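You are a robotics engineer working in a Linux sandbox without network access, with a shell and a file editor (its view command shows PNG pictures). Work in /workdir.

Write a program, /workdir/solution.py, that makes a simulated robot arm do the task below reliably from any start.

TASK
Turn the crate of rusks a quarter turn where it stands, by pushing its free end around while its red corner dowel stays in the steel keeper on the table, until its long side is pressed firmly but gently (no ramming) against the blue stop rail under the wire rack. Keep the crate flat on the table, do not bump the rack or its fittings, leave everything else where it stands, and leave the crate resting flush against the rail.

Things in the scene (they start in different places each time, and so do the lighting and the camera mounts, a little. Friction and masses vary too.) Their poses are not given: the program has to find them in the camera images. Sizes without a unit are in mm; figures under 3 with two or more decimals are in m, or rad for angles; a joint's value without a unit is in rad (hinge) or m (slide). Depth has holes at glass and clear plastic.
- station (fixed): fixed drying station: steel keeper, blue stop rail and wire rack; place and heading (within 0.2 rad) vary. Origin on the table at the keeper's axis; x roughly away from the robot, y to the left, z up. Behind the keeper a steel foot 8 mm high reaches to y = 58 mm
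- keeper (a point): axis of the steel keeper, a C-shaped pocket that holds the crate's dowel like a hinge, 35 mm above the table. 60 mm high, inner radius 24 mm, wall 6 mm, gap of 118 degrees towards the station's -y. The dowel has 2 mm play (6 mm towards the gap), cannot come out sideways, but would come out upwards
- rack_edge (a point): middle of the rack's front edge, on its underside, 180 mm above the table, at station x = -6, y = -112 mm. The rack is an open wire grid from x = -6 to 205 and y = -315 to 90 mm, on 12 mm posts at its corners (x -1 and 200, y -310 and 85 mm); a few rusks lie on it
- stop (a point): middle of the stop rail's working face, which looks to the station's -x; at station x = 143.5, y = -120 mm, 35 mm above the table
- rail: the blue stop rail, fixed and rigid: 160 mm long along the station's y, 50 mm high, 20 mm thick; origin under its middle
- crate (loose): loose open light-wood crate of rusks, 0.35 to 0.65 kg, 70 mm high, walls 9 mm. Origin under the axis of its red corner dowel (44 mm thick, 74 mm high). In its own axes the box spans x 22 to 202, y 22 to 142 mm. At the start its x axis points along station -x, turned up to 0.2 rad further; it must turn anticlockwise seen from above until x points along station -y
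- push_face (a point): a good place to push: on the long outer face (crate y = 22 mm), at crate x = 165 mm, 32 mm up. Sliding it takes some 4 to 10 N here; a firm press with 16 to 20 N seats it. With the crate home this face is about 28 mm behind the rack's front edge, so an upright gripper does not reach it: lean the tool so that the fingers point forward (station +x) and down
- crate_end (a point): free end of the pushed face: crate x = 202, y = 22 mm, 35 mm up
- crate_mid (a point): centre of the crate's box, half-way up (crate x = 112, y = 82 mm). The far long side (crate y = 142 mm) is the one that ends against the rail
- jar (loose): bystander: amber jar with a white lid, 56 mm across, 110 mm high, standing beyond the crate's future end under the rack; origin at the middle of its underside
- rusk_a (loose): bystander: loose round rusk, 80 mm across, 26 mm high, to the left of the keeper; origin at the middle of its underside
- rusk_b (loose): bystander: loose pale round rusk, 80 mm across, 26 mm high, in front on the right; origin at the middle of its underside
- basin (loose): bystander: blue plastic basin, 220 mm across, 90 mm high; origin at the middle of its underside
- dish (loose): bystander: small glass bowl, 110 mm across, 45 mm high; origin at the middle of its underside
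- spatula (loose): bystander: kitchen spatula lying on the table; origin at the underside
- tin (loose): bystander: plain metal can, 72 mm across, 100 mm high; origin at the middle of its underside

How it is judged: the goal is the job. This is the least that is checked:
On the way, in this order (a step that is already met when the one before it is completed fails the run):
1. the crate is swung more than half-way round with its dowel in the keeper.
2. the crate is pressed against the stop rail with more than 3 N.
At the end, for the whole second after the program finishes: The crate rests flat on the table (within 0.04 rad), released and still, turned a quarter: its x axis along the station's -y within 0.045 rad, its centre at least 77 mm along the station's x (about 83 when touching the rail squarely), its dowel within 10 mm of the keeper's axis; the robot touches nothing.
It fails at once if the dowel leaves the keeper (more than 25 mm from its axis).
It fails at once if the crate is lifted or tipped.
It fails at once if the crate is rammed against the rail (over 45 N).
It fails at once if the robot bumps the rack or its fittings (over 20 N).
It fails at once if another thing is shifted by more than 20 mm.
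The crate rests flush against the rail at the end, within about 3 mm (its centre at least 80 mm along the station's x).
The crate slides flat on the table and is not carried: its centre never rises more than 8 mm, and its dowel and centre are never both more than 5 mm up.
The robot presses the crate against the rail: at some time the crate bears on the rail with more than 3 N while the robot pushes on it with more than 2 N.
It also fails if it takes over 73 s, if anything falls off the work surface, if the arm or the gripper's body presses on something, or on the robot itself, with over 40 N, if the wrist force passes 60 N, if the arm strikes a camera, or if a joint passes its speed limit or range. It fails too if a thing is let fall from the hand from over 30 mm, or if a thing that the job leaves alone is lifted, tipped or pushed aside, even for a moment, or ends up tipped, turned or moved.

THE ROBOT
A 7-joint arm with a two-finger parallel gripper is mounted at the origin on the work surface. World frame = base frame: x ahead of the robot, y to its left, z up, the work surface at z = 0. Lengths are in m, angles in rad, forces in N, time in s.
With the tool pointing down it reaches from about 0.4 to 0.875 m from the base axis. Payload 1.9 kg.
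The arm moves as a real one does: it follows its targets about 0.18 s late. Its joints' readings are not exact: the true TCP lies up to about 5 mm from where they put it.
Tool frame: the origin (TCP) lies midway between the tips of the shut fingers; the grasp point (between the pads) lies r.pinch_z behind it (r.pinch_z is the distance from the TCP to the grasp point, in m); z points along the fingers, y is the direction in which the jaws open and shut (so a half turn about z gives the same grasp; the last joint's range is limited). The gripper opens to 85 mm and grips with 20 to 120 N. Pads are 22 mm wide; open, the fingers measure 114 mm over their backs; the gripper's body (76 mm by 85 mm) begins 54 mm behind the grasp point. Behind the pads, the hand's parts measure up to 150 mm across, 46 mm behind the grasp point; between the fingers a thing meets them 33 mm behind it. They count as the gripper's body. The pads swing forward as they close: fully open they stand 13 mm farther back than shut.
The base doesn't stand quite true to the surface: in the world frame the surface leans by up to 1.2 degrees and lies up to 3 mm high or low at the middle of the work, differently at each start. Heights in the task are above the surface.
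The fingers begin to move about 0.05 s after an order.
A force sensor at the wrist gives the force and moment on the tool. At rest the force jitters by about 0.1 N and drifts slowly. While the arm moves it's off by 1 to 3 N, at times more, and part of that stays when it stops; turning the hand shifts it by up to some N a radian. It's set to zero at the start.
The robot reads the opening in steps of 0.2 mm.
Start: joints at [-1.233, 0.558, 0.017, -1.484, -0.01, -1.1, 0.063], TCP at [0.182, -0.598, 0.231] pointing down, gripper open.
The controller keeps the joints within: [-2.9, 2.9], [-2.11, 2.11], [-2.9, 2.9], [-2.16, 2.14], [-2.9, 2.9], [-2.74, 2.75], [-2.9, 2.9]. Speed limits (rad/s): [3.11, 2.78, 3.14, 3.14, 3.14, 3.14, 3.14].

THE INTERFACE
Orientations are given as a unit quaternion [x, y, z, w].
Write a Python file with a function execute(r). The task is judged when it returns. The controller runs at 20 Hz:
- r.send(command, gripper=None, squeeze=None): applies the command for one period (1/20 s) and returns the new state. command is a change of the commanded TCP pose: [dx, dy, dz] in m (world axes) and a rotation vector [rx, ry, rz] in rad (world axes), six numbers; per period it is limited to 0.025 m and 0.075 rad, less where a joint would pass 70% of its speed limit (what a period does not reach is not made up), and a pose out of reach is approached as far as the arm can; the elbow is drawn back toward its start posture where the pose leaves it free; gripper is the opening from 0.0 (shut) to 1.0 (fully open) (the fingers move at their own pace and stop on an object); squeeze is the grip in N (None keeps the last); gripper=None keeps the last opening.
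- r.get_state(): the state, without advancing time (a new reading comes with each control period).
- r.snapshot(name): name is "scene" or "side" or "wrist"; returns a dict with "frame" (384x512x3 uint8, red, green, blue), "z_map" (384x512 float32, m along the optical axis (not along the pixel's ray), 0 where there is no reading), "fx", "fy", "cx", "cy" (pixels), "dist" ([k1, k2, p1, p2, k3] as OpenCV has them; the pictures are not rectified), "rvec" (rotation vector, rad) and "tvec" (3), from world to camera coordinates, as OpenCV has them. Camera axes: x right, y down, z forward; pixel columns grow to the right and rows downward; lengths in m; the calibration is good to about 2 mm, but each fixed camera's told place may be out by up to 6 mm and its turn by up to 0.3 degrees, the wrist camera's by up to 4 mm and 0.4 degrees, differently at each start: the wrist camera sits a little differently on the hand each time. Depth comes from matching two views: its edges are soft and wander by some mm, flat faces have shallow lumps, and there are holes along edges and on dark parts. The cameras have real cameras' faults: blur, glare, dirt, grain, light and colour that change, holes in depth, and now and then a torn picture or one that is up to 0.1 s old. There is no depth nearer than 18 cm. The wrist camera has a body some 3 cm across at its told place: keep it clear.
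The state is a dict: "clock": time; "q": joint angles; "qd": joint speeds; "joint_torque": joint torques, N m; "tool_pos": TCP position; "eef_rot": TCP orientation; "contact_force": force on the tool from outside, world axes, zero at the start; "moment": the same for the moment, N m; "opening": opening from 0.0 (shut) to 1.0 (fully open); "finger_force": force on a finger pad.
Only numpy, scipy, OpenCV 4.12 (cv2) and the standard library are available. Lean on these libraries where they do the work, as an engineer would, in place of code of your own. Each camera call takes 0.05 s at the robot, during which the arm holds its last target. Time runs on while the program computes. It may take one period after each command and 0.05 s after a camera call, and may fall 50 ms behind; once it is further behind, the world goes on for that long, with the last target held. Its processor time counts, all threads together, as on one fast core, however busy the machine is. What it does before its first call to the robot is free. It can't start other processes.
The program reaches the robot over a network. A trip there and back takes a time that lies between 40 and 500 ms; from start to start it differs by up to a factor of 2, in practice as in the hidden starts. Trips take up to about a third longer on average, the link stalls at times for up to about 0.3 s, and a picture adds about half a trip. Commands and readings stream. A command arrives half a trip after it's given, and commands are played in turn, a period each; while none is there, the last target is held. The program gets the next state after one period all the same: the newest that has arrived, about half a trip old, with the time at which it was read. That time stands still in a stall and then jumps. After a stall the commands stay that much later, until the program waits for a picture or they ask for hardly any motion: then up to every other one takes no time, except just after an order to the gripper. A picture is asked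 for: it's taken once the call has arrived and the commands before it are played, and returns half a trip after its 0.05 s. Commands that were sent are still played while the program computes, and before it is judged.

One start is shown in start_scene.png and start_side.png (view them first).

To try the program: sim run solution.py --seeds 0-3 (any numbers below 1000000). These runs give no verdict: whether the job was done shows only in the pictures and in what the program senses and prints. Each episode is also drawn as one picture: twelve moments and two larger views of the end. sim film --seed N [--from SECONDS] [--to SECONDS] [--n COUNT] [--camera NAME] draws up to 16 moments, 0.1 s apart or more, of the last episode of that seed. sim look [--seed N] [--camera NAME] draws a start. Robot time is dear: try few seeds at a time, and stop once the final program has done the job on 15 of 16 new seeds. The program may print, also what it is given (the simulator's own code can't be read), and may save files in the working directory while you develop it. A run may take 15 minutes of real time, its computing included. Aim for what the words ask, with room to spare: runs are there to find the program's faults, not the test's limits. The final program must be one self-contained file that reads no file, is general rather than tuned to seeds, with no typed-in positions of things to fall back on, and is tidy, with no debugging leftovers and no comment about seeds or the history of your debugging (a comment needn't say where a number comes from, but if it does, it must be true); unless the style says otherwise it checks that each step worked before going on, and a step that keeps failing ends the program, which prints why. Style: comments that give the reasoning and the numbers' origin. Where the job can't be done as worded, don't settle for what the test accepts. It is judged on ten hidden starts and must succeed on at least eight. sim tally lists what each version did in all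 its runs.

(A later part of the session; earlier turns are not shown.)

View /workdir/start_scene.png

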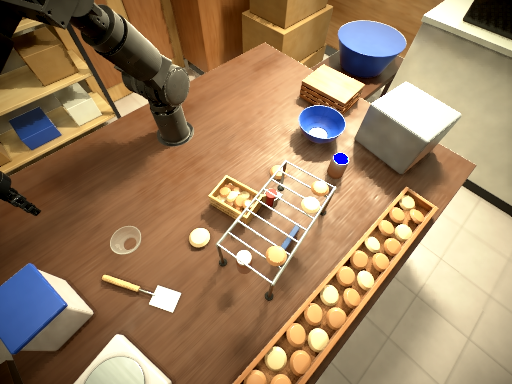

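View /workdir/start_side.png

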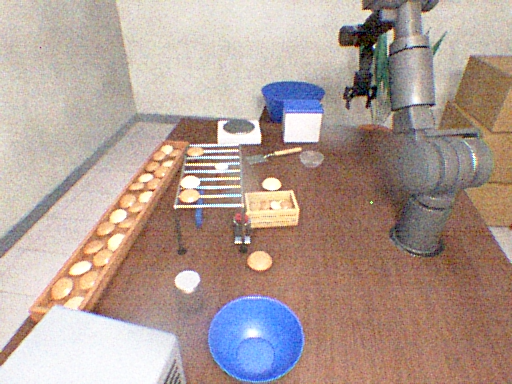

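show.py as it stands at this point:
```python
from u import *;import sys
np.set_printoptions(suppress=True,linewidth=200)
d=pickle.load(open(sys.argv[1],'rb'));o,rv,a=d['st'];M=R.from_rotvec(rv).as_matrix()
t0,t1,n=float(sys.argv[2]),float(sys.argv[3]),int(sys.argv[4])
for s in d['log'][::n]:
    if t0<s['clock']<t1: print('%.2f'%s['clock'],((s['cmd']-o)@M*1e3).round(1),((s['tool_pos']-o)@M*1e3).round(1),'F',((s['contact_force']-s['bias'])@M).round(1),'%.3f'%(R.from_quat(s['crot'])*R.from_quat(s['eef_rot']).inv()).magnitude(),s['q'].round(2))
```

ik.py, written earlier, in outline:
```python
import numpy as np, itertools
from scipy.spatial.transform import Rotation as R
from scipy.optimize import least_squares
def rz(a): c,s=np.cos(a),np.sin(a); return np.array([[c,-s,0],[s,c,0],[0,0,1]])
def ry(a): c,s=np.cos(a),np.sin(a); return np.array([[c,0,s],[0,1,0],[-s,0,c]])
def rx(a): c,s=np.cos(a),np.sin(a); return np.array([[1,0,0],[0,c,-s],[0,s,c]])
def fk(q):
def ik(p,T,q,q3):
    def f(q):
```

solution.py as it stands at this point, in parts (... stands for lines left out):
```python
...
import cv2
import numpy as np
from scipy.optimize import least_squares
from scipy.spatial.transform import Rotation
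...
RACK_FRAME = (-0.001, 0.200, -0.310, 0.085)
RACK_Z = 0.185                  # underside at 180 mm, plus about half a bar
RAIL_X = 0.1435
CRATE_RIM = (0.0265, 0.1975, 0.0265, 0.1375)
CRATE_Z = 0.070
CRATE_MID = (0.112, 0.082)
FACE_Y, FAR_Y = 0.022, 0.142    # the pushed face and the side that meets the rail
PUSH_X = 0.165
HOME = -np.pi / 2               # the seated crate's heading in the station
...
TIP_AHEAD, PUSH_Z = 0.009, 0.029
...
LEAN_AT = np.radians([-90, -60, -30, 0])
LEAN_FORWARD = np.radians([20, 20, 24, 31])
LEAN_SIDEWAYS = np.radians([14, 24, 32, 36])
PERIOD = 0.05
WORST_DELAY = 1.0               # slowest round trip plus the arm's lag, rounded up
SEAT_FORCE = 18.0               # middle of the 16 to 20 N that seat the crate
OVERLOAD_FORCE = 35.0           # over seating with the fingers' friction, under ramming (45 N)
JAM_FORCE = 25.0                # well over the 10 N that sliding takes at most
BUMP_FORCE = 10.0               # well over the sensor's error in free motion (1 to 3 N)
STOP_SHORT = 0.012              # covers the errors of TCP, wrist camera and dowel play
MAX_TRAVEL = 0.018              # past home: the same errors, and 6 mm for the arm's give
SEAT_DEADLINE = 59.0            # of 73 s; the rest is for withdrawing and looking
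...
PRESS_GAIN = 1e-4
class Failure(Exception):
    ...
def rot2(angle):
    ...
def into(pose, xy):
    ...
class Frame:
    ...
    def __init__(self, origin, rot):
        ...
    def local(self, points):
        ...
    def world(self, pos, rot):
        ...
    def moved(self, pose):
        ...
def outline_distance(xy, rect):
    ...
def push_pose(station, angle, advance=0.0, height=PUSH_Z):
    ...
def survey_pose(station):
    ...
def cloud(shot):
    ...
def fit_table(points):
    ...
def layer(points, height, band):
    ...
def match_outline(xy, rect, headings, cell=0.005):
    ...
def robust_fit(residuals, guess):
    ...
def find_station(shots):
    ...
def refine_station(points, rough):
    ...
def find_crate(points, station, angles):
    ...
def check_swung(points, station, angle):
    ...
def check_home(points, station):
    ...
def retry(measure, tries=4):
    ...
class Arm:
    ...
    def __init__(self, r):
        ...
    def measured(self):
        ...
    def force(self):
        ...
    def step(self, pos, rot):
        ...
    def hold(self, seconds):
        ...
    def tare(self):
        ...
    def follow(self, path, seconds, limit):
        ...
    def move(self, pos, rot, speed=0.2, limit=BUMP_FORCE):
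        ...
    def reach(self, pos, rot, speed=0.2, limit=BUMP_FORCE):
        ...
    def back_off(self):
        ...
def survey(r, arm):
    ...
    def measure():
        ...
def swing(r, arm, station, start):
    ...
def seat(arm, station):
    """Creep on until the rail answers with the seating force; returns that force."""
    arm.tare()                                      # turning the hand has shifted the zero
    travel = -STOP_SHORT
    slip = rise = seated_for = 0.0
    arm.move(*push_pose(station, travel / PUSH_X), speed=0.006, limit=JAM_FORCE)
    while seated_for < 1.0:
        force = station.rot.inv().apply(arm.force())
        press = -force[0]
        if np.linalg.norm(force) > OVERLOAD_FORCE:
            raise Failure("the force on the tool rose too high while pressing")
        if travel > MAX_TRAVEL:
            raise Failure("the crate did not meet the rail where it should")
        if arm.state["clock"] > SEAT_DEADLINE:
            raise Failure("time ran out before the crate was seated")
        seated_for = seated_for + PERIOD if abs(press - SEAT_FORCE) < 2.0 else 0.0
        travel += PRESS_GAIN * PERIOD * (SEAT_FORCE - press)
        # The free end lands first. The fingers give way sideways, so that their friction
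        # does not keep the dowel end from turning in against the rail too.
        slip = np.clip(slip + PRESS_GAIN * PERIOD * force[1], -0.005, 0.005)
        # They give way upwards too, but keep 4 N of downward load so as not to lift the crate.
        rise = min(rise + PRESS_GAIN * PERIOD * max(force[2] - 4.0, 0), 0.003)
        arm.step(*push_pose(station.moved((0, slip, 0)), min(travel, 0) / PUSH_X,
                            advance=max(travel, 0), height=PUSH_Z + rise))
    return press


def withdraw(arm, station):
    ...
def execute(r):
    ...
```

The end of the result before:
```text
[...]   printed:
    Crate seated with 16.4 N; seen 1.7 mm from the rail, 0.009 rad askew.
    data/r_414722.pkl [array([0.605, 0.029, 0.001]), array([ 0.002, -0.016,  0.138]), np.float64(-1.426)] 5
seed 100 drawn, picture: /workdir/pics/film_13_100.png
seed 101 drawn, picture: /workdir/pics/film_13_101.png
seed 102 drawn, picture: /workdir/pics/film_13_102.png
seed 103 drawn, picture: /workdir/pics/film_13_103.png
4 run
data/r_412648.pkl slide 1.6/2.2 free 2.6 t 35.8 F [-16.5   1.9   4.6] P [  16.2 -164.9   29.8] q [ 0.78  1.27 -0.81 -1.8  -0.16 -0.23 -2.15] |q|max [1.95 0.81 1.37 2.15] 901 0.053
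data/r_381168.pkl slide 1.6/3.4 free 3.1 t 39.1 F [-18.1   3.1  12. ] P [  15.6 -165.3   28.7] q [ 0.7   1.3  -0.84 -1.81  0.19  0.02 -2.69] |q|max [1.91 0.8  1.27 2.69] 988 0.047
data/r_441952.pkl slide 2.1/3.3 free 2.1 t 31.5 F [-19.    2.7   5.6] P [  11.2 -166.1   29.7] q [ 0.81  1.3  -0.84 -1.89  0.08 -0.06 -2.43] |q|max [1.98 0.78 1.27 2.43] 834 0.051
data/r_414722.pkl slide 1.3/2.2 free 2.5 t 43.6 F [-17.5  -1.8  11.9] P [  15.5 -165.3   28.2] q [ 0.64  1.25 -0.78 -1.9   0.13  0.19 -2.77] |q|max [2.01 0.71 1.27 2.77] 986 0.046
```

```bash
cd /workdir; python3 show.py data/r_414722.pkl 18 46 14; sim film --seed 103 --from 9 --to 47 --n 12 --camera side > f.txt; cat f.txt; cp $(grep -o '/workdir[^ ]*png' f.txt|tail -1) pics/t.png
```

View /workdir/pics/t.png

```text
18.09 [  -1.7 -165.5   29. ] [ -13.  -167.3   30.8] F [-1.1 -0.4 -0.8] 0.034 [ 0.68  1.28 -0.84 -1.96 -0.21  0.15 -2.33]
18.79 [   0.1 -165.4   29. ] [  -0.6 -166.3   29.3] F [-0.6 -0.7 -0.3] 0.008 [ 0.67  1.27 -0.83 -1.93 -0.07  0.17 -2.5 ]
19.48 [  -5.  -165.1   29. ] [   0.6 -164.2   30.5] F [-0.1 -0.5  0.1] 0.006 [ 0.67  1.26 -0.81 -1.93  0.04  0.16 -2.62]
20.53 [  -5.  -165.1   29. ] [  -7.  -166.1   29.7] F [ 0.2 -0.5  0. ] 0.004 [ 0.66  1.25 -0.8  -1.93  0.11  0.15 -2.7 ]
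21.24 [  -1.5 -165.3   29. ] [  -3.7 -165.6   29.9] F [ 0.1 -0.   0. ] 0.002 [ 0.66  1.25 -0.8  -1.92  0.13  0.15 -2.72]
21.94 [   1.4 -165.5   29. ] [   1.  -165.9   29.9] F [-0.4 -0.   0. ] 0.004 [ 0.66  1.25 -0.79 -1.91  0.14  0.14 -2.73]
22.64 [   2.6 -165.5   29. ] [   2.1 -165.9   29.7] F [-1.1 -0.4 -0. ] 0.005 [ 0.65  1.25 -0.79 -1.91  0.14  0.15 -2.74]
23.33 [   3.8 -165.5   29. ] [   4.6 -165.4   30.2] F [-0.9 -0.4 -0.7] 0.002 [ 0.65  1.25 -0.79 -1.91  0.14  0.15 -2.75]
24.04 [   5.  -165.5   29. ] [   6.7 -165.2   30.3] F [-1.1 -0.3 -0.6] 0.003 [ 0.65  1.25 -0.79 -1.91  0.14  0.16 -2.75]
24.73 [   6.3 -165.4   29. ] [   5.9 -165.8   30.3] F [-0.2  0.3 -0.1] 0.006 [ 0.65  1.25 -0.79 -1.91  0.14  0.17 -2.75]
25.44 [   7.5 -165.4   29. ] [   7.1 -165.8   30.3] F [-1.2 -0.4  0.2] 0.004 [ 0.65  1.25 -0.79 -1.92  0.14  0.18 -2.76]
26.14 [   8.7 -165.4   29. ] [   8.5 -165.6   30.3] F [-1.1 -0.2 -0.1] 0.004 [ 0.65  1.25 -0.79 -1.92  0.14  0.19 -2.76]
26.83 [   9.9 -165.3   29. ] [   9.3 -165.7   29.9] F [-1.3 -0.3  1.2] 0.004 [ 0.65  1.25 -0.79 -1.92  0.14  0.19 -2.76]
27.54 [  11.  -165.2   29. ] [  10.6 -165.6   30. ] F [-1.4 -0.4  0.5] 0.004 [ 0.65  1.25 -0.79 -1.92  0.13  0.2  -2.76]
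28.24 [  12.2 -165.2   29. ] [  11.8 -165.5   30. ] F [-1.1 -0.5  0.6] 0.004 [ 0.64  1.25 -0.79 -1.92  0.13  0.21 -2.77]
28.93 [  13.4 -165.2   29. ] [  12.8 -165.6   29.8] F [-1.3 -0.8  1. ] 0.002 [ 0.64  1.25 -0.78 -1.92  0.13  0.22 -2.77]
29.63 [  14.5 -165.2   29. ] [  12.8 -165.8   29.7] F [-1.1  0.4  0.8] 0.003 [ 0.64  1.25 -0.78 -1.92  0.13  0.22 -2.77]
30.34 [  15.7 -165.2   29. ] [  14.6 -165.6   29.7] F [-2.8 -0.6 -0.6] 0.003 [ 0.64  1.25 -0.78 -1.92  0.13  0.21 -2.77]
31.04 [  16.6 -165.2   29. ] [  15.  -165.7   29.6] F [-7.5  0.5  0.6] 0.004 [ 0.64  1.25 -0.78 -1.91  0.13  0.21 -2.77]
31.74 [  17.3 -165.1   29. ] [  15.2 -165.7   29.4] F [-9.9  1.6  2.4] 0.006 [ 0.64  1.25 -0.78 -1.91  0.13  0.21 -2.77]
32.44 [  17.8 -165.    29. ] [  15.3 -165.8   29.2] F [-12.2   3.1   7.3] 0.006 [ 0.64  1.25 -0.78 -1.91  0.13  0.21 -2.77]
33.14 [  18.1 -164.8   29.3] [  15.3 -165.8   29.1] F [-13.3   3.5   8.7] 0.007 [ 0.64  1.25 -0.78 -1.91  0.13  0.21 -2.77]
33.84 [  18.4 -164.5   29.7] [  15.4 -165.8   29. ] F [-13.7   3.8  10.1] 0.008 [ 0.64  1.25 -0.78 -1.91  0.13  0.2  -2.77]
34.53 [  18.7 -164.2   30.1] [  15.4 -165.8   29. ] F [-14.    4.1  11.2] 0.009 [ 0.64  1.25 -0.78 -1.91  0.13  0.2  -2.77]
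35.23 [  19.  -163.9   30.7] [  15.4 -165.8   28.9] F [-14.1   4.4  12.4] 0.009 [ 0.64  1.25 -0.78 -1.91  0.13  0.2  -2.77]
35.94 [  19.3 -163.6   31.3] [  15.4 -165.8   28.8] F [-14.1   4.7  13.5] 0.010 [ 0.64  1.25 -0.78 -1.91  0.13  0.2  -2.77]
36.64 [  19.6 -163.3   31.9] [  15.3 -165.7   28.6] F [-12.3   2.8   8.5] 0.012 [ 0.64  1.25 -0.78 -1.91  0.13  0.2  -2.77]
37.34 [  20.  -163.1   32. ] [  15.3 -165.7   28.5] F [-13.1   3.1   9.7] 0.013 [ 0.64  1.25 -0.78 -1.91  0.13  0.2  -2.77]
38.03 [  20.3 -162.9   32. ] [  15.3 -165.7   28.5] F [-14.1   3.3  11.1] 0.013 [ 0.64  1.25 -0.78 -1.91  0.13  0.2  -2.77]
38.74 [  20.5 -162.6   32. ] [  15.4 -165.7   28.4] F [-14.9   3.6  12.2] 0.014 [ 0.64  1.25 -0.78 -1.91  0.13  0.19 -2.77]
39.44 [  20.7 -162.4   32. ] [  15.4 -165.7   28.4] F [-15.6   3.9  13.2] 0.014 [ 0.64  1.25 -0.78 -1.91  0.13  0.19 -2.77]
40.14 [  20.9 -162.1   32. ] [  15.4 -165.7   28.3] F [-15.9   4.1  13.8] 0.015 [ 0.64  1.25 -0.78 -1.91  0.13  0.19 -2.77]
40.84 [  21.  -161.8   32. ] [  15.4 -165.7   28.3] F [-16.3   4.3  14.4] 0.015 [ 0.64  1.25 -0.78 -1.91  0.13  0.19 -2.77]
41.54 [  21.2 -161.5   32. ] [  15.4 -165.6   28.2] F [-15.9   4.   11.7] 0.016 [ 0.64  1.25 -0.78 -1.91  0.13  0.19 -2.77]
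42.22 [  21.3 -161.3   32. ] [  15.4 -165.6   28.2] F [-16.3   4.2  12.4] 0.016 [ 0.64  1.25 -0.78 -1.9   0.13  0.19 -2.77]
42.94 [  21.1 -161.    32. ] [  15.4 -165.6   28.2] F [-16.5   4.4  13. ] 0.016 [ 0.64  1.25 -0.78 -1.9   0.13  0.19 -2.77]
43.64 [  15.3 -161.    32. ] [  15.4 -165.3   28.3] F [-14.4  -2.8   9.8] 0.015 [ 0.64  1.25 -0.78 -1.91  0.13  0.19 -2.77]
44.33 [  -3.3 -162.7   30.4] [  10.4 -162.4   27. ] F [ 0.2 -0.1 -0.5] 0.073 [ 0.65  1.25 -0.79 -1.91  0.13  0.17 -2.75]
45.04 [ -20.  -164.3   29. ] [ -14.7 -164.1   30.3] F [-0.1  0.5 -0.5] 0.029 [ 0.67  1.24 -0.8  -1.89  0.18  0.03 -2.71]
45.73 [ -55.  -156.1   65.3] [ -29.  -163.5   38.3] F [ 0.2  0.2 -0.7] 0.159 [ 0.68  1.22 -0.82 -1.87  0.18 -0.07 -2.67]
picture: /workdir/pics/part_0_103.png
```

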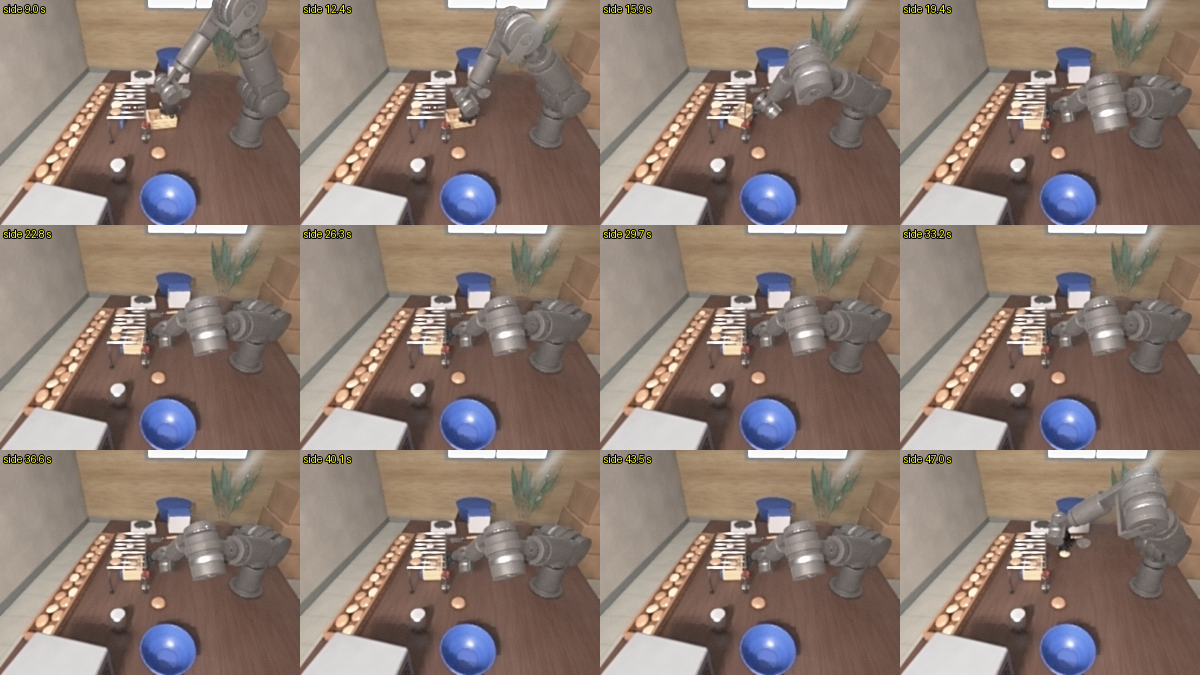

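```bash
cd /workdir; python3 - <<'E'
s=open('solution.py').read()
a=s.index("        # They give way upwards");b=s.index("    return press")
s=s[:a]+'''        arm.step(*push_pose(station.moved((0, slip, 0)), min(travel, 0) / PUSH_X,
                            advance=max(travel, 0)))
'''+s[b:]
s=s.replace("slip = rise = seated_for","slip = seated_for")
open('solution.py','w').write(s)
from ik import *
import glob,pickle
for f in glob.glob('data/r_*'):
    d=pickle.load(open(f,'rb'));o,rv,_=d['st'];S=R.from_rotvec(rv).as_matrix();out=[]
    def rack(W):
        g=np.linalg.norm(np.maximum(np.maximum([-.006,-.315,.18]-W,W-[.205,.09,.19]),0),axis=1)
        p=np.hypot(np.hypot(W[:,0]+.001,W[:,1]-.085)-.006,np.maximum(W[:,2]-.18,0));return min(g.min(),p.min())
    for s in d['log'][::3]:
        T=np.eye(3);M=[]
        for fn,sg,a in zip([rz,ry]*4,(1,1,1,-1,1,-1,1),s['q']): T=T@fn(sg*a);M.append(T)
        p,T=fk(s['q']);w=p-.3224*T[:,2]
        H=(w+np.linspace(0,.11,8)[:,None]*M[4][:,1]-o)@S
        Fa=(w+.054*M[4][:,1]-np.linspace(.1,.3957,8)[:,None]*M[3][:,2]-o)@S
        G=(pts[:1400]@T.T+p-o)@S;G2=(np.array([[.04*np.cos(a),.0425*np.sin(a),-b] for a in np.arange(0,6.3,.3) for b in(.15,.16,.172)])@T.T+p-o)@S
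        out.append([rack(H)-.04,H[:,2].min()-.04,Fa[:,2].min()-.06,rack(np.r_[G,G2]),np.hypot(np.hypot(G[:,0],G[:,1])-.03,np.maximum(G[:,2]-.074,0)).min(),((T@[.078,.02,-.142]+p-o)@S)[2]-.015])
    print('housing-rack, housing z, forearm z, hand-rack, hand-keeper, cam z',np.min(out,0).round(3))
E
cat solution.py | sed -n '270,400p'; sim run solution.py --seeds 200-207
```

```text
housing-rack, housing z, forearm z, hand-rack, hand-keeper, cam z [0.078 0.135 0.224 0.012 0.018 0.063]
housing-rack, housing z, forearm z, hand-rack, hand-keeper, cam z [0.078 0.136 0.226 0.011 0.02  0.063]
housing-rack, housing z, forearm z, hand-rack, hand-keeper, cam z [0.079 0.135 0.224 0.014 0.019 0.063]
housing-rack, housing z, forearm z, hand-rack, hand-keeper, cam z [0.072 0.139 0.227 0.013 0.02  0.062]
housing-rack, housing z, forearm z, hand-rack, hand-keeper, cam z [0.079 0.135 0.225 0.012 0.018 0.063]
housing-rack, housing z, forearm z, hand-rack, hand-keeper, cam z [0.061 0.139 0.23  0.013 0.018 0.063]
housing-rack, housing z, forearm z, hand-rack, hand-keeper, cam z [0.072 0.139 0.227 0.011 0.02  0.063]
housing-rack, housing z, forearm z, hand-rack, hand-keeper, cam z [0.067 0.139 0.229 0.013 0.021 0.063]
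        self.trail.append((pos, rot))

    def hold(self, seconds):
        """Keep the target; returns the mean force meanwhile."""
        forces = []
        for _ in range(round(seconds / PERIOD)):
            self.step(self.pos, self.rot)
            forces.append(self.force())
        return np.mean(forces, axis=0)

    def tare(self):
        self.bias = self.bias + self.hold(0.25)

    def follow(self, path, seconds, limit):
        """Run path(0) to path(1), starting and ending softly; stop at `limit` newtons."""
        for phase in np.linspace(0, np.pi, round(seconds / PERIOD) + 1)[1:]:
            self.step(*path((1 - np.cos(phase)) / 2))
            force = np.linalg.norm(self.force())
            if force > limit:
                raise Failure(f"the tool met an unexpected force of {force:.0f} N")

    def move(self, pos, rot, speed=0.2, limit=BUMP_FORCE):
        """Straight move, turning slowly enough for the joints to keep up."""
        pos0, rot0 = self.pos, self.rot
        shift, turn = pos - pos0, (rot * rot0.inv()).as_rotvec()
        seconds = max(np.linalg.norm(shift) / speed, np.linalg.norm(turn) / 0.65, 0.4)
        self.follow(lambda s: (pos0 + s * shift, Rotation.from_rotvec(s * turn) * rot0),
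                    seconds, limit)

    def reach(self, pos, rot, speed=0.2, limit=BUMP_FORCE):
        """Move, come to rest and make up any motion that the controller dropped."""
        for _ in range(3):
            self.move(pos, rot, speed, limit)
            self.hold(WORST_DELAY)
            for _ in range(10):
                at, facing = self.measured()
                if np.linalg.norm(at - pos) < 0.005 and (facing * rot.inv()).magnitude() < 0.03:
                    return
                self.hold(PERIOD)
            self.pos, self.rot = self.measured()
        raise Failure("the arm does not reach its target")

    def back_off(self):
        """Go 40 mm back the way the tool came, so that it presses on nothing."""
        for pos, rot in self.trail[::-1]:
            if np.linalg.norm(pos - self.pos) > 0.04:
                self.move(pos, rot, speed=0.06, limit=np.inf)
                return


# ---------------------------------------------------------------- the job

def survey(r, arm):
    """Returns the station's frame and the crate's angle from home."""
    rough = retry(lambda: find_station([r.snapshot("scene"), r.snapshot("side")]))
    pos, rot = survey_pose(rough)
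    arm.move(arm.pos + [0, 0, 0.08], arm.rot)       # rise first, to pass well over the rack
    arm.reach(pos, rot, speed=0.25)

    def measure():
        points = cloud(r.snapshot("wrist"))
        station = refine_station(points, rough)
        crate = find_crate(points, station, np.arange(-0.1, 0.31, 0.04) - np.pi / 2)
        return station, crate[2] - HOME

    return retry(measure)


def swing(r, arm, station, start):
    """Come down beside the crate, push it round until just short of the rail, let go."""
    start -= 0.025 / PUSH_X                         # come down 25 mm clear of the face
    end = -STOP_SHORT / PUSH_X
    arm.reach(*push_pose(station, start, height=0.12))
    if arm.state["opening"] > 0.05:
        raise Failure("the fingers did not shut")
    arm.tare()
    arm.move(*push_pose(station, start), speed=0.06)
    arm.follow(lambda s: push_pose(station, start + s * (end - start)), 9.0, JAM_FORCE)
    arm.reach(*push_pose(station, end, advance=-0.006), limit=JAM_FORCE)
    retry(lambda: check_swung(cloud(r.snapshot("scene")), station, end))


def seat(arm, station):
    """Creep on until the rail answers with the seating force; returns that force."""
    arm.tare()                                      # turning the hand has shifted the zero
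    travel = -STOP_SHORT
    slip = seated_for = 0.0
    arm.move(*push_pose(station, travel / PUSH_X), speed=0.006, limit=JAM_FORCE)
    while seated_for < 1.0:
        force = station.rot.inv().apply(arm.force())
        press = -force[0]
        if np.linalg.norm(force) > OVERLOAD_FORCE:
            raise Failure("the force on the tool rose too high while pressing")
        if travel > MAX_TRAVEL:
            raise Failure("the crate did not meet the rail where it should")
        if arm.state["clock"] > SEAT_DEADLINE:
            raise Failure("time ran out before the crate was seated")
        seated_for = seated_for + PERIOD if abs(press - SEAT_FORCE) < 2.0 else 0.0
        travel += PRESS_GAIN * PERIOD * (SEAT_FORCE - press)
        # The free end lands first. The fingers give way sideways, so that their friction
        # does not keep the dowel end from turning in against the rail too.
        slip = np.clip(slip + PRESS_GAIN * PERIOD * force[1], -0.005, 0.005)
        arm.step(*push_pose(station.moved((0, slip, 0)), min(travel, 0) / PUSH_X,
                            advance=max(travel, 0)))
    return press


def withdraw(arm, station):
    """Ease off, leave along the arc that the crate has cleared and rise to look again."""
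    arm.move(arm.pos - station.rot.apply([0.006, 0, 0]), arm.rot, 0.008, OVERLOAD_FORCE)
    arm.move(*push_pose(station, -0.2), 0.025, OVERLOAD_FORCE)
    arm.follow(lambda s: push_pose(station, -0.2 - 1.2 * s, height=PUSH_Z + 0.2 * s),
               2.5, JAM_FORCE)
    arm.reach(*survey_pose(station), limit=JAM_FORCE)


def execute(r):
    arm = Arm(r)
    try:
        station, start = survey(r, arm)
        swing(r, arm, station, start)
        press = seat(arm, station)
        withdraw(arm, station)
        gap, skew = retry(lambda: check_home(cloud(r.snapshot("wrist")), station))
    except Failure as why:
        print(f"Stopped: {why}.")
        arm.back_off()
        return
    print(f"Crate seated with {press:.1f} N; seen {gap * 1000:.1f} mm from the rail, "
          f"{skew:.3f} rad askew.")
seed 200: ran (41.36 s)
  peaks (forces smoothed over 0.04 s; joint_speed as a share of its limit): {'wrist_N': 19.87, 'joint_speed': 0.29}
  printed:
    Crate seated with 18.5 N; seen 1.2 mm from the rail, -0.004 rad askew.
seed 201: ran (43.43 s)
  peaks (forces smoothed over 0.04 s; joint_speed as a share of its limit): {'wrist_N': 19.52, 'joint_speed': 0.24}
  printed:
    Crate seated with 17.3 N; seen 1.1 mm from the rail, 0.008 rad askew.
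seed 202: ran (46.82 s)
  peaks (forces smoothed over 0.04 s; joint_speed as a share of its limit): {'wrist_N': 19.68, 'joint_speed': 0.24}
  printed:
    Crate seated with 16.5 N; seen 2.4 mm from the rail, 0.007 rad askew.
seed 203: ran (40.93 s)
  peaks (forces smoothed over 0.04 s; joint_speed as a share of its limit): {'wrist_N': 21.32, 'joint_speed': 0.27}
  printed:
    Crate seated with 19.2 N; seen 1.1 mm from the rail, -0.006 rad askew.
seed 204: ran (43.75 s)
  peaks (forces smoothed over 0.04 s; joint_speed as a share of its limit): {'wrist_N': 18.68, 'joint_speed': 0.29}
  printed:
    Crate seated with 17.1 N; seen 0.9 mm from the rail, -0.001 rad askew.
seed 205: ran (42.63 s)
  peaks (forces smoothed over 0.04 s; joint_speed as a share of its limit): {'wrist_N': 21.65, 'joint_speed': 0.26}
  printed:
    Crate seated with 18.1 N; seen 1.3 mm from the rail, 0.001 rad askew.
seed 206: ran (41.18 s)
  peaks (forces smoothed over 0.04 s; joint_speed as a share of its limit): {'wrist_N': 21.04, 'joint_speed': 0.26}
  printed:
    Crate seated with 19.3 N; seen 1.1 mm from the rail, -0.004 rad askew.
seed 207: ran (42.75 s)
  peaks (forces smoothed over 0.04 s; joint_speed as a share of its limit): {'wrist_N': 22.95, 'joint_speed': 0.25}
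  printed:
    Crate seated with 16.6 N; seen 2.1 mm from the rail, 0.008 rad askew.
seed 200 drawn, picture: /workdir/pics/film_21_200.png
seed 201 drawn, picture: /workdir/pics/film_21_201.png
seed 202 drawn, picture: /workdir/pics/film_21_202.png
seed 203 drawn, picture: /workdir/pics/film_21_203.png
seed 204 drawn, picture: /workdir/pics/film_21_204.png
seed 205 drawn, picture: /workdir/pics/film_21_205.png
seed 206 drawn, picture: /workdir/pics/film_21_206.png
seed 207 drawn, picture: /workdir/pics/film_21_207.png
8 run
```

```bash
cd /workdir; cat > cl.py <<'E'
from ik import *
import glob,pickle,solution as so
H=np.r_[pts[:1400],[[.04*np.cos(a),.0425*np.sin(a),-b] for a in np.arange(0,6.3,.3) for b in(.15,.16,.172)],[[.028*np.cos(a),.028*np.sin(a),-b] for a in np.arange(0,6.3,.3) for b in np.arange(.17,.3,.01)]]
def rack(W): return np.linalg.norm(np.maximum(np.maximum([-.006,-.315,.18]-W,W-[.205,.09,.19]),0),axis=1).min()
for f in glob.glob('data/r_*'):
    d=pickle.load(open(f,'rb'));o,rv,_=d['st'];S=R.from_rotvec(rv).as_matrix();out=[]
    for s in d['log'][::2]:
        p,T=fk(s['q']);out.append([rack((H@T.T+p-o)@S),s['clock'],*((p-o)@S)])
    out=np.array(out);print(out[out[:,0].argmin()].round(3),'low:',out[out[:,4]<.033,0].min().round(3))
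st=so.Frame(np.zeros(3),R.identity())
for k in (1,2,3):
    print(k,[round(1000*rack(r.apply(H)+p)) for p,r in (so.push_pose(st,-.2-1.2*s,height=.029+.2*s**k) for s in np.linspace(0,1,15))])
E
python3 cl.py
```

```text
[ 1.2000e-02  3.4225e+01 -6.0000e-02 -1.5500e-01  7.1000e-02] low: 0.022
[ 1.100e-02  3.915e+01 -6.100e-02 -1.550e-01  7.600e-02] low: 0.018
[ 1.4000e-02  4.4692e+01 -6.3000e-02 -1.5400e-01  7.2000e-02] low: 0.018
[ 1.4000e-02  4.2283e+01 -6.4000e-02 -1.5300e-01  7.5000e-02] low: 0.019
[ 1.3000e-02  3.6983e+01 -6.2000e-02 -1.5400e-01  7.4000e-02] low: 0.022
[ 1.2000e-02  4.6142e+01 -5.9000e-02 -1.5500e-01  6.8000e-02] low: 0.018
[ 1.1000e-02  4.1417e+01 -5.7000e-02 -1.5700e-01  6.9000e-02] low: 0.018
[ 1.40e-02  4.05e+01 -6.30e-02 -1.53e-01  7.20e-02] low: 0.02
1 [26, 24, 17, 12, 15, 21, 25, 31, 38, 47, 57, 71, 85, 98, 110]
2 [26, 28, 29, 30, 28, 23, 26, 32, 40, 40, 47, 58, 71, 91, 110]
3 [26, 28, 30, 31, 33, 34, 32, 32, 36, 44, 45, 52, 64, 84, 110]
```

```bash
cd /workdir; python3 - <<'E'
s=open('solution.py').read()
a='''    arm.follow(lambda s: push_pose(station, -0.2 - 1.2 * s, height=PUSH_Z + 0.2 * s),
               2.5, JAM_FORCE)'''
assert a in s
s=s.replace(a,'''    # The cube keeps the hand low until it is well out from under the rack's edge.
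    arm.follow(lambda s: push_pose(station, -0.2 - 1.2 * s, height=PUSH_Z + 0.2 * s ** 3),
               3.0, JAM_FORCE)''')
open('solution.py','w').write(s)
E
sim run solution.py --seeds 300-307 | tee o1.txt | grep -v drawn
cat > ends.py <<'E'
import re,sys,cv2,numpy as np
L=[cv2.resize(cv2.imread(f)[675:],(960,360)) for f in re.findall(r'/workdir\S+png',open(sys.argv[1]).read())]
cv2.imwrite('pics/t.png',np.vstack([np.hstack(L[i:i+2]) for i in range(0,8,2)]))
E
python3 ends.py o1.txt
```

View /workdir/pics/t.png

```text
seed 300: ran (44.43 s)
  peaks (forces smoothed over 0.04 s; joint_speed as a share of its limit): {'wrist_N': 17.35, 'joint_speed': 0.28}
  printed:
    Crate seated with 16.6 N; seen 2.0 mm from the rail, 0.000 rad askew.
seed 301: ran (55.06 s)
  peaks (forces smoothed over 0.04 s; joint_speed as a share of its limit): {'wrist_N': 22.61, 'joint_speed': 0.22}
  printed:
    Crate seated with 18.5 N; seen 2.2 mm from the rail, 0.005 rad askew.
seed 302: ran (49.67 s)
  peaks (forces smoothed over 0.04 s; joint_speed as a share of its limit): {'wrist_N': 19.72, 'joint_speed': 0.26}
  printed:
    Crate seated with 16.4 N; seen 2.2 mm from the rail, 0.006 rad askew.
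seed 303: ran (43.68 s)
  peaks (forces smoothed over 0.04 s; joint_speed as a share of its limit): {'wrist_N': 20.14, 'joint_speed': 0.28}
  printed:
    Crate seated with 16.8 N; seen 0.8 mm from the rail, -0.004 rad askew.
seed 304: ran (42.84 s)
  peaks (forces smoothed over 0.04 s; joint_speed as a share of its limit): {'wrist_N': 21.05, 'joint_speed': 0.25}
  printed:
    Crate seated with 19.4 N; seen 1.2 mm from the rail, -0.002 rad askew.
seed 305: ran (42.31 s)
  peaks (forces smoothed over 0.04 s; joint_speed as a share of its limit): {'wrist_N': 18.35, 'joint_speed': 0.25}
  printed:
    Crate seated with 17.3 N; seen 1.4 mm from the rail, 0.008 rad askew.
seed 306: ran (52.51 s)
  peaks (forces smoothed over 0.04 s; joint_speed as a share of its limit): {'wrist_N': 25.55, 'joint_speed': 0.22}
  printed:
    Crate seated with 16.5 N; seen 1.8 mm from the rail, 0.009 rad askew.
seed 307: ran (53.47 s)
  peaks (forces smoothed over 0.04 s; joint_speed as a share of its limit): {'wrist_N': 21.58, 'joint_speed': 0.22}
  printed:
    Crate seated with 16.4 N; seen 1.7 mm from the rail, 0.011 rad askew.
8 run
```

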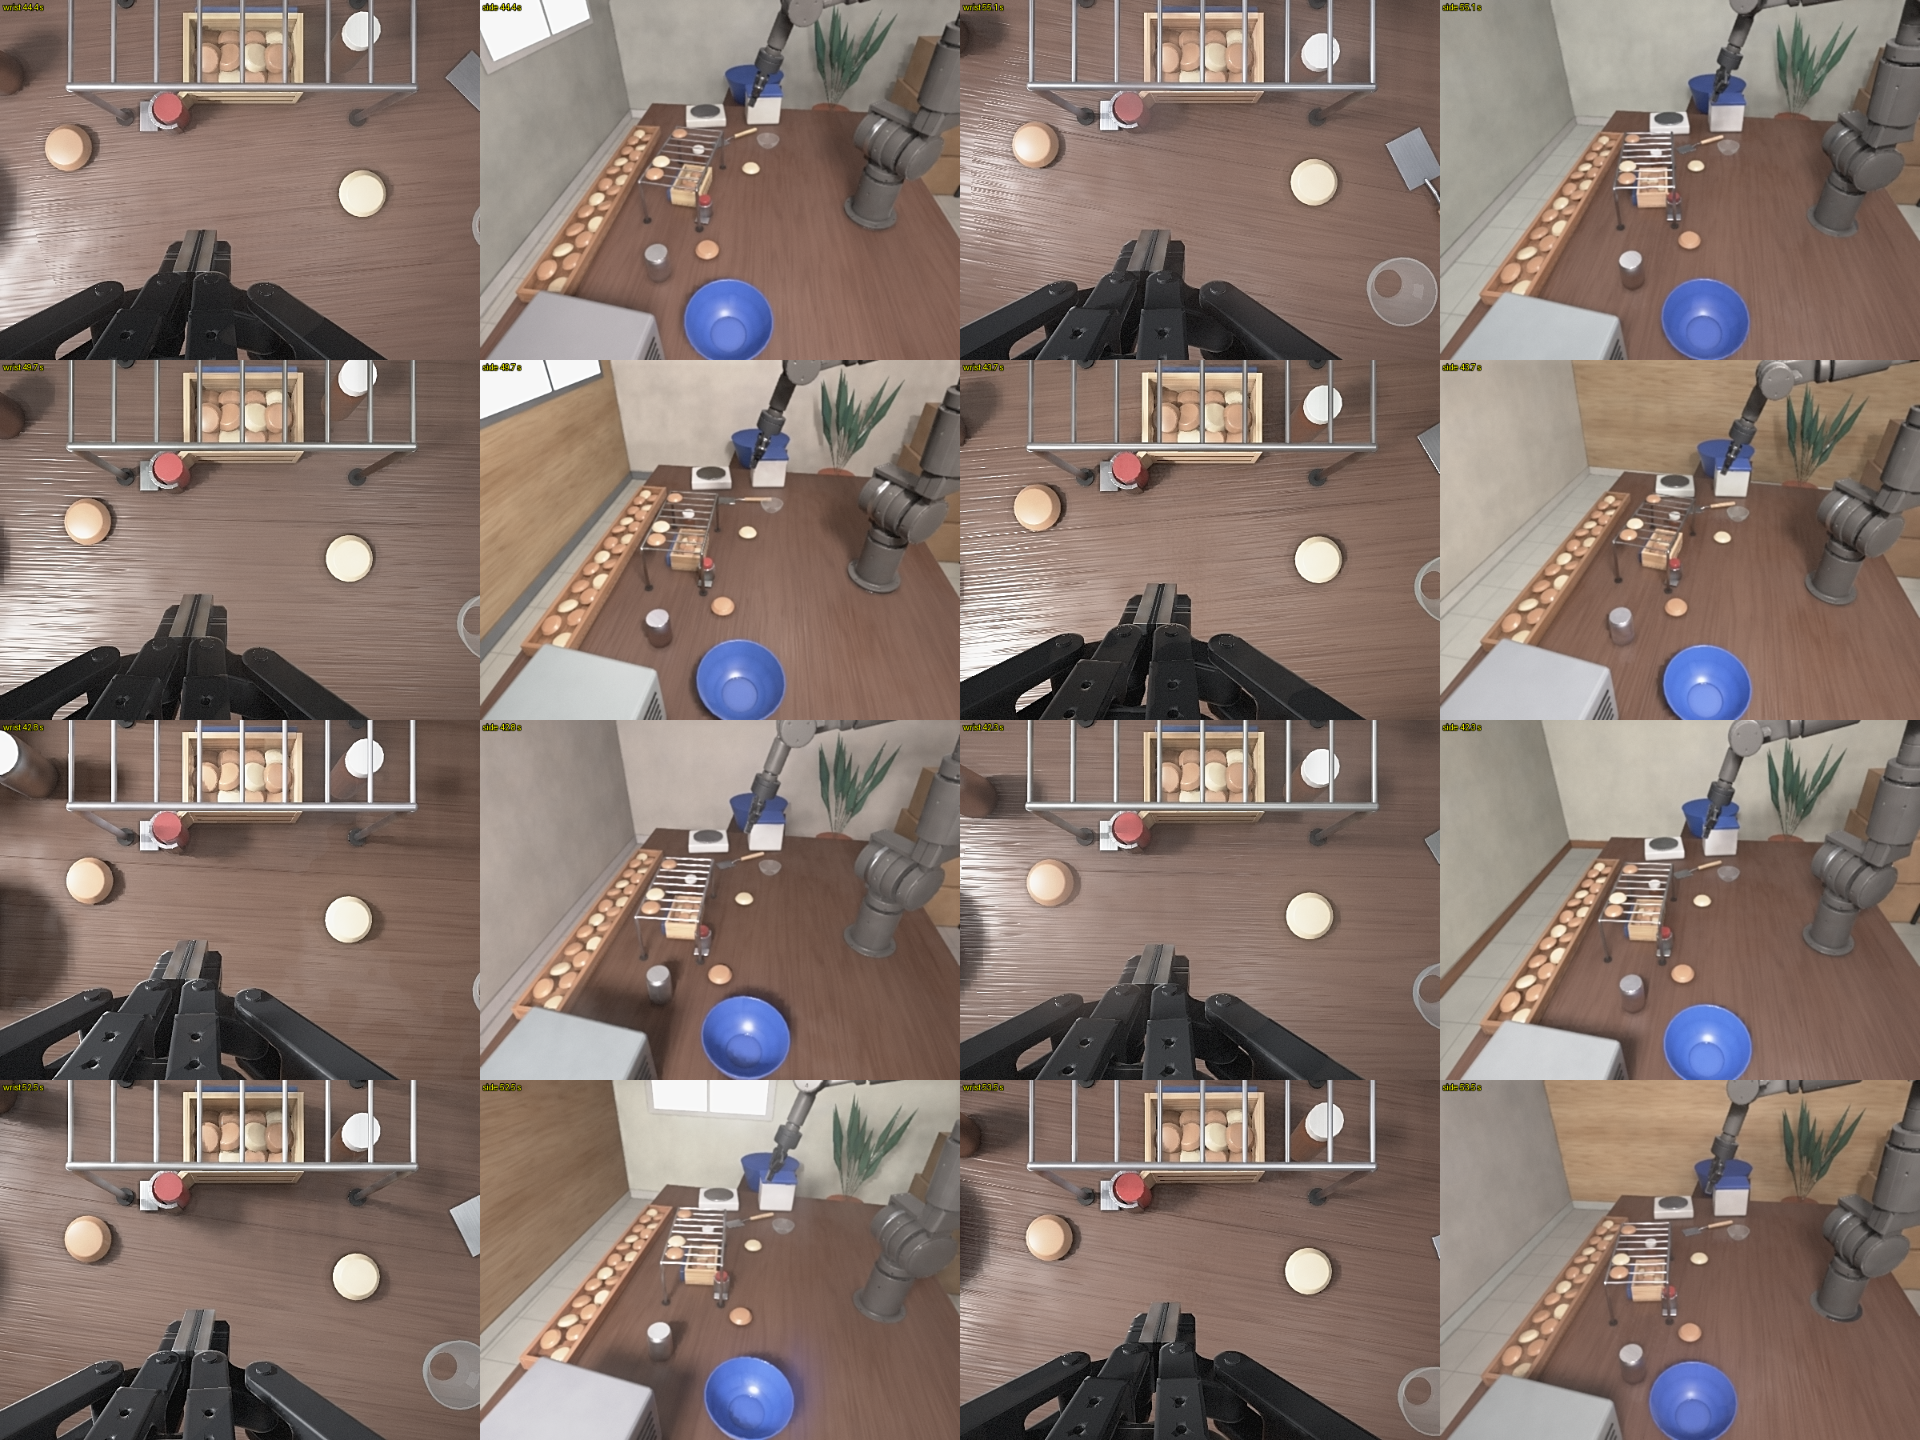

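```bash
cd /workdir; sim run solution.py --seeds 308-315 | tee o2.txt | grep -v drawn; python3 ends.py o2.txt; sim tally
python3 - <<'E'
from solution import *
import glob,pickle
for f in glob.glob('data/r_*'):
    d=pickle.load(open(f,'rb'));o,rv,_=d['st'];st=Frame(o,Rotation.from_rotvec(rv));W=[st.local(cloud(c)) for n,c in d['shots'] if n=='wrist'];out=[]
    for y0,y1 in((.11,.24),(-.35,-.2)):
        c=[]
        for P in (W[0],W[-1]):
            m=(P[:,2]>.016)&(P[:,2]<.032)&(P[:,1]>y0)&(P[:,1]<y1)&(P[:,0]<-.025)&(P[:,0]>-.2);c.append(np.median(P[m,:2],axis=0))
        out.append(np.linalg.norm(c[0]-c[1])*1e3)
    print('rusk shift mm',np.round(out,1))
E
```

View /workdir/pics/t.png

```text
seed 308: ran (43.43 s)
  peaks (forces smoothed over 0.04 s; joint_speed as a share of its limit): {'wrist_N': 21.61, 'joint_speed': 0.25}
  printed:
    Crate seated with 16.0 N; seen 1.1 mm from the rail, -0.001 rad askew.
seed 309: ran (49.12 s)
  peaks (forces smoothed over 0.04 s; joint_speed as a share of its limit): {'wrist_N': 23.11, 'joint_speed': 0.23}
  printed:
    Crate seated with 16.6 N; seen 2.2 mm from the rail, 0.009 rad askew.
seed 310: ran (41.73 s)
  peaks (forces smoothed over 0.04 s; joint_speed as a share of its limit): {'wrist_N': 21.14, 'joint_speed': 0.25}
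  printed:
    Crate seated with 19.1 N; seen 0.9 mm from the rail, 0.004 rad askew.
seed 311: ran (44.22 s)
  peaks (forces smoothed over 0.04 s; joint_speed as a share of its limit): {'wrist_N': 29.84, 'joint_speed': 0.25}
  printed:
    Crate seated with 17.1 N; seen 2.0 mm from the rail, 0.010 rad askew.
seed 312: ran (41.8 s)
  peaks (forces smoothed over 0.04 s; joint_speed as a share of its limit): {'wrist_N': 19.66, 'joint_speed': 0.29}
  printed:
    Crate seated with 17.2 N; seen 1.2 mm from the rail, -0.000 rad askew.
seed 313: ran (43.37 s)
  peaks (forces smoothed over 0.04 s; joint_speed as a share of its limit): {'wrist_N': 20.63, 'joint_speed': 0.26}
  printed:
    Crate seated with 17.4 N; seen 1.5 mm from the rail, 0.002 rad askew.
seed 314: ran (42.09 s)
  peaks (forces smoothed over 0.04 s; joint_speed as a share of its limit): {'wrist_N': 17.82, 'joint_speed': 0.25}
  printed:
    Crate seated with 16.7 N; seen 1.3 mm from the rail, -0.003 rad askew.
seed 315: ran (46.18 s)
  peaks (forces smoothed over 0.04 s; joint_speed as a share of its limit): {'wrist_N': 21.18, 'joint_speed': 0.24}
  printed:
    Crate seated with 16.6 N; seen 1.7 mm from the rail, 0.008 rad askew.
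8 run
version 1, cap.py: 2 runs, on seeds 0-1; peak wrist force 0 N, highest fall 0 mm, largest shift of a thing to be left alone 0 mm
version 2, cap2.py: 2 runs, on seeds 2,5; peak wrist force 2 N, highest fall 0 mm, largest shift of a thing to be left alone 0 mm
version 3, dev.py: 1 runs, on seeds 2; peak wrist force 19 N, highest fall 0 mm, largest shift of a thing to be left alone 0 mm
version 4, dev.py: 4 runs, on seeds 1-4; peak wrist force 22 N, highest fall 0 mm, largest shift of a thing to be left alone 0 mm
version 5, dev.py: 4 runs, on seeds 100-103; peak wrist force 22 N, highest fall 0 mm, largest shift of a thing to be left alone 0 mm
version 6, solution.py: 8 runs, on seeds 200-207; peak wrist force 23 N, highest fall 0 mm, largest shift of a thing to be left alone 0 mm
version 7, solution.py as it stands: 16 runs, on seeds 300-315; peak wrist force 30 N, highest fall 0 mm, largest shift of a thing to be left alone 0 mm
rusk shift mm [0.8 0.7]
rusk shift mm [0.4 0.7]
rusk shift mm [0.8 0.2]
rusk shift mm [0.4 0.4]
rusk shift mm [0.7 0.5]
rusk shift mm [1.  0.2]
rusk shift mm [0.6 0.2]
rusk shift mm [0.7 0.7]
```

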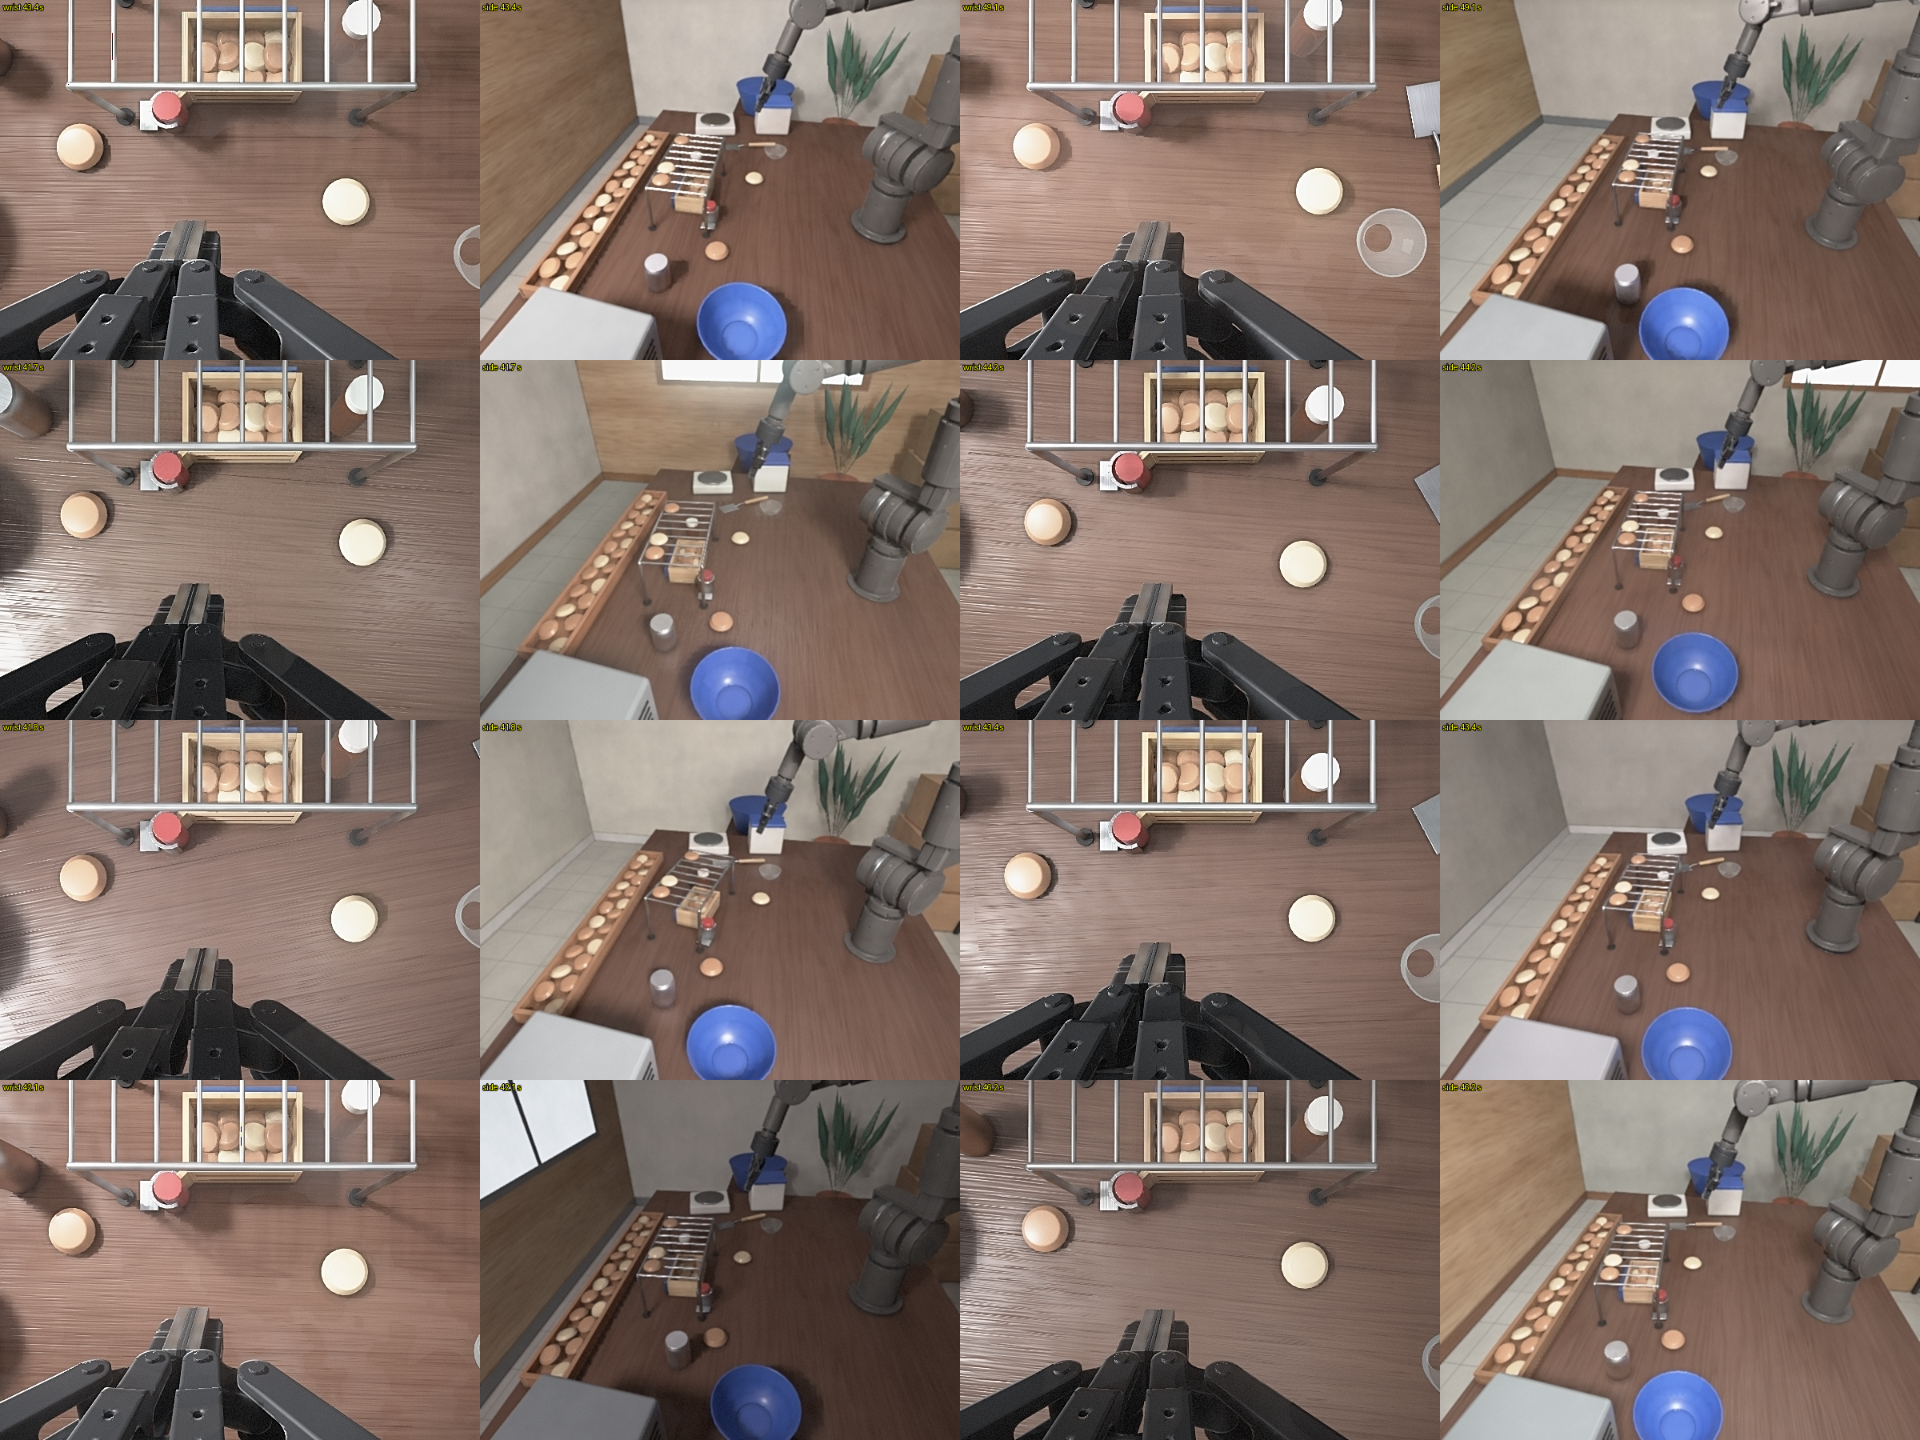

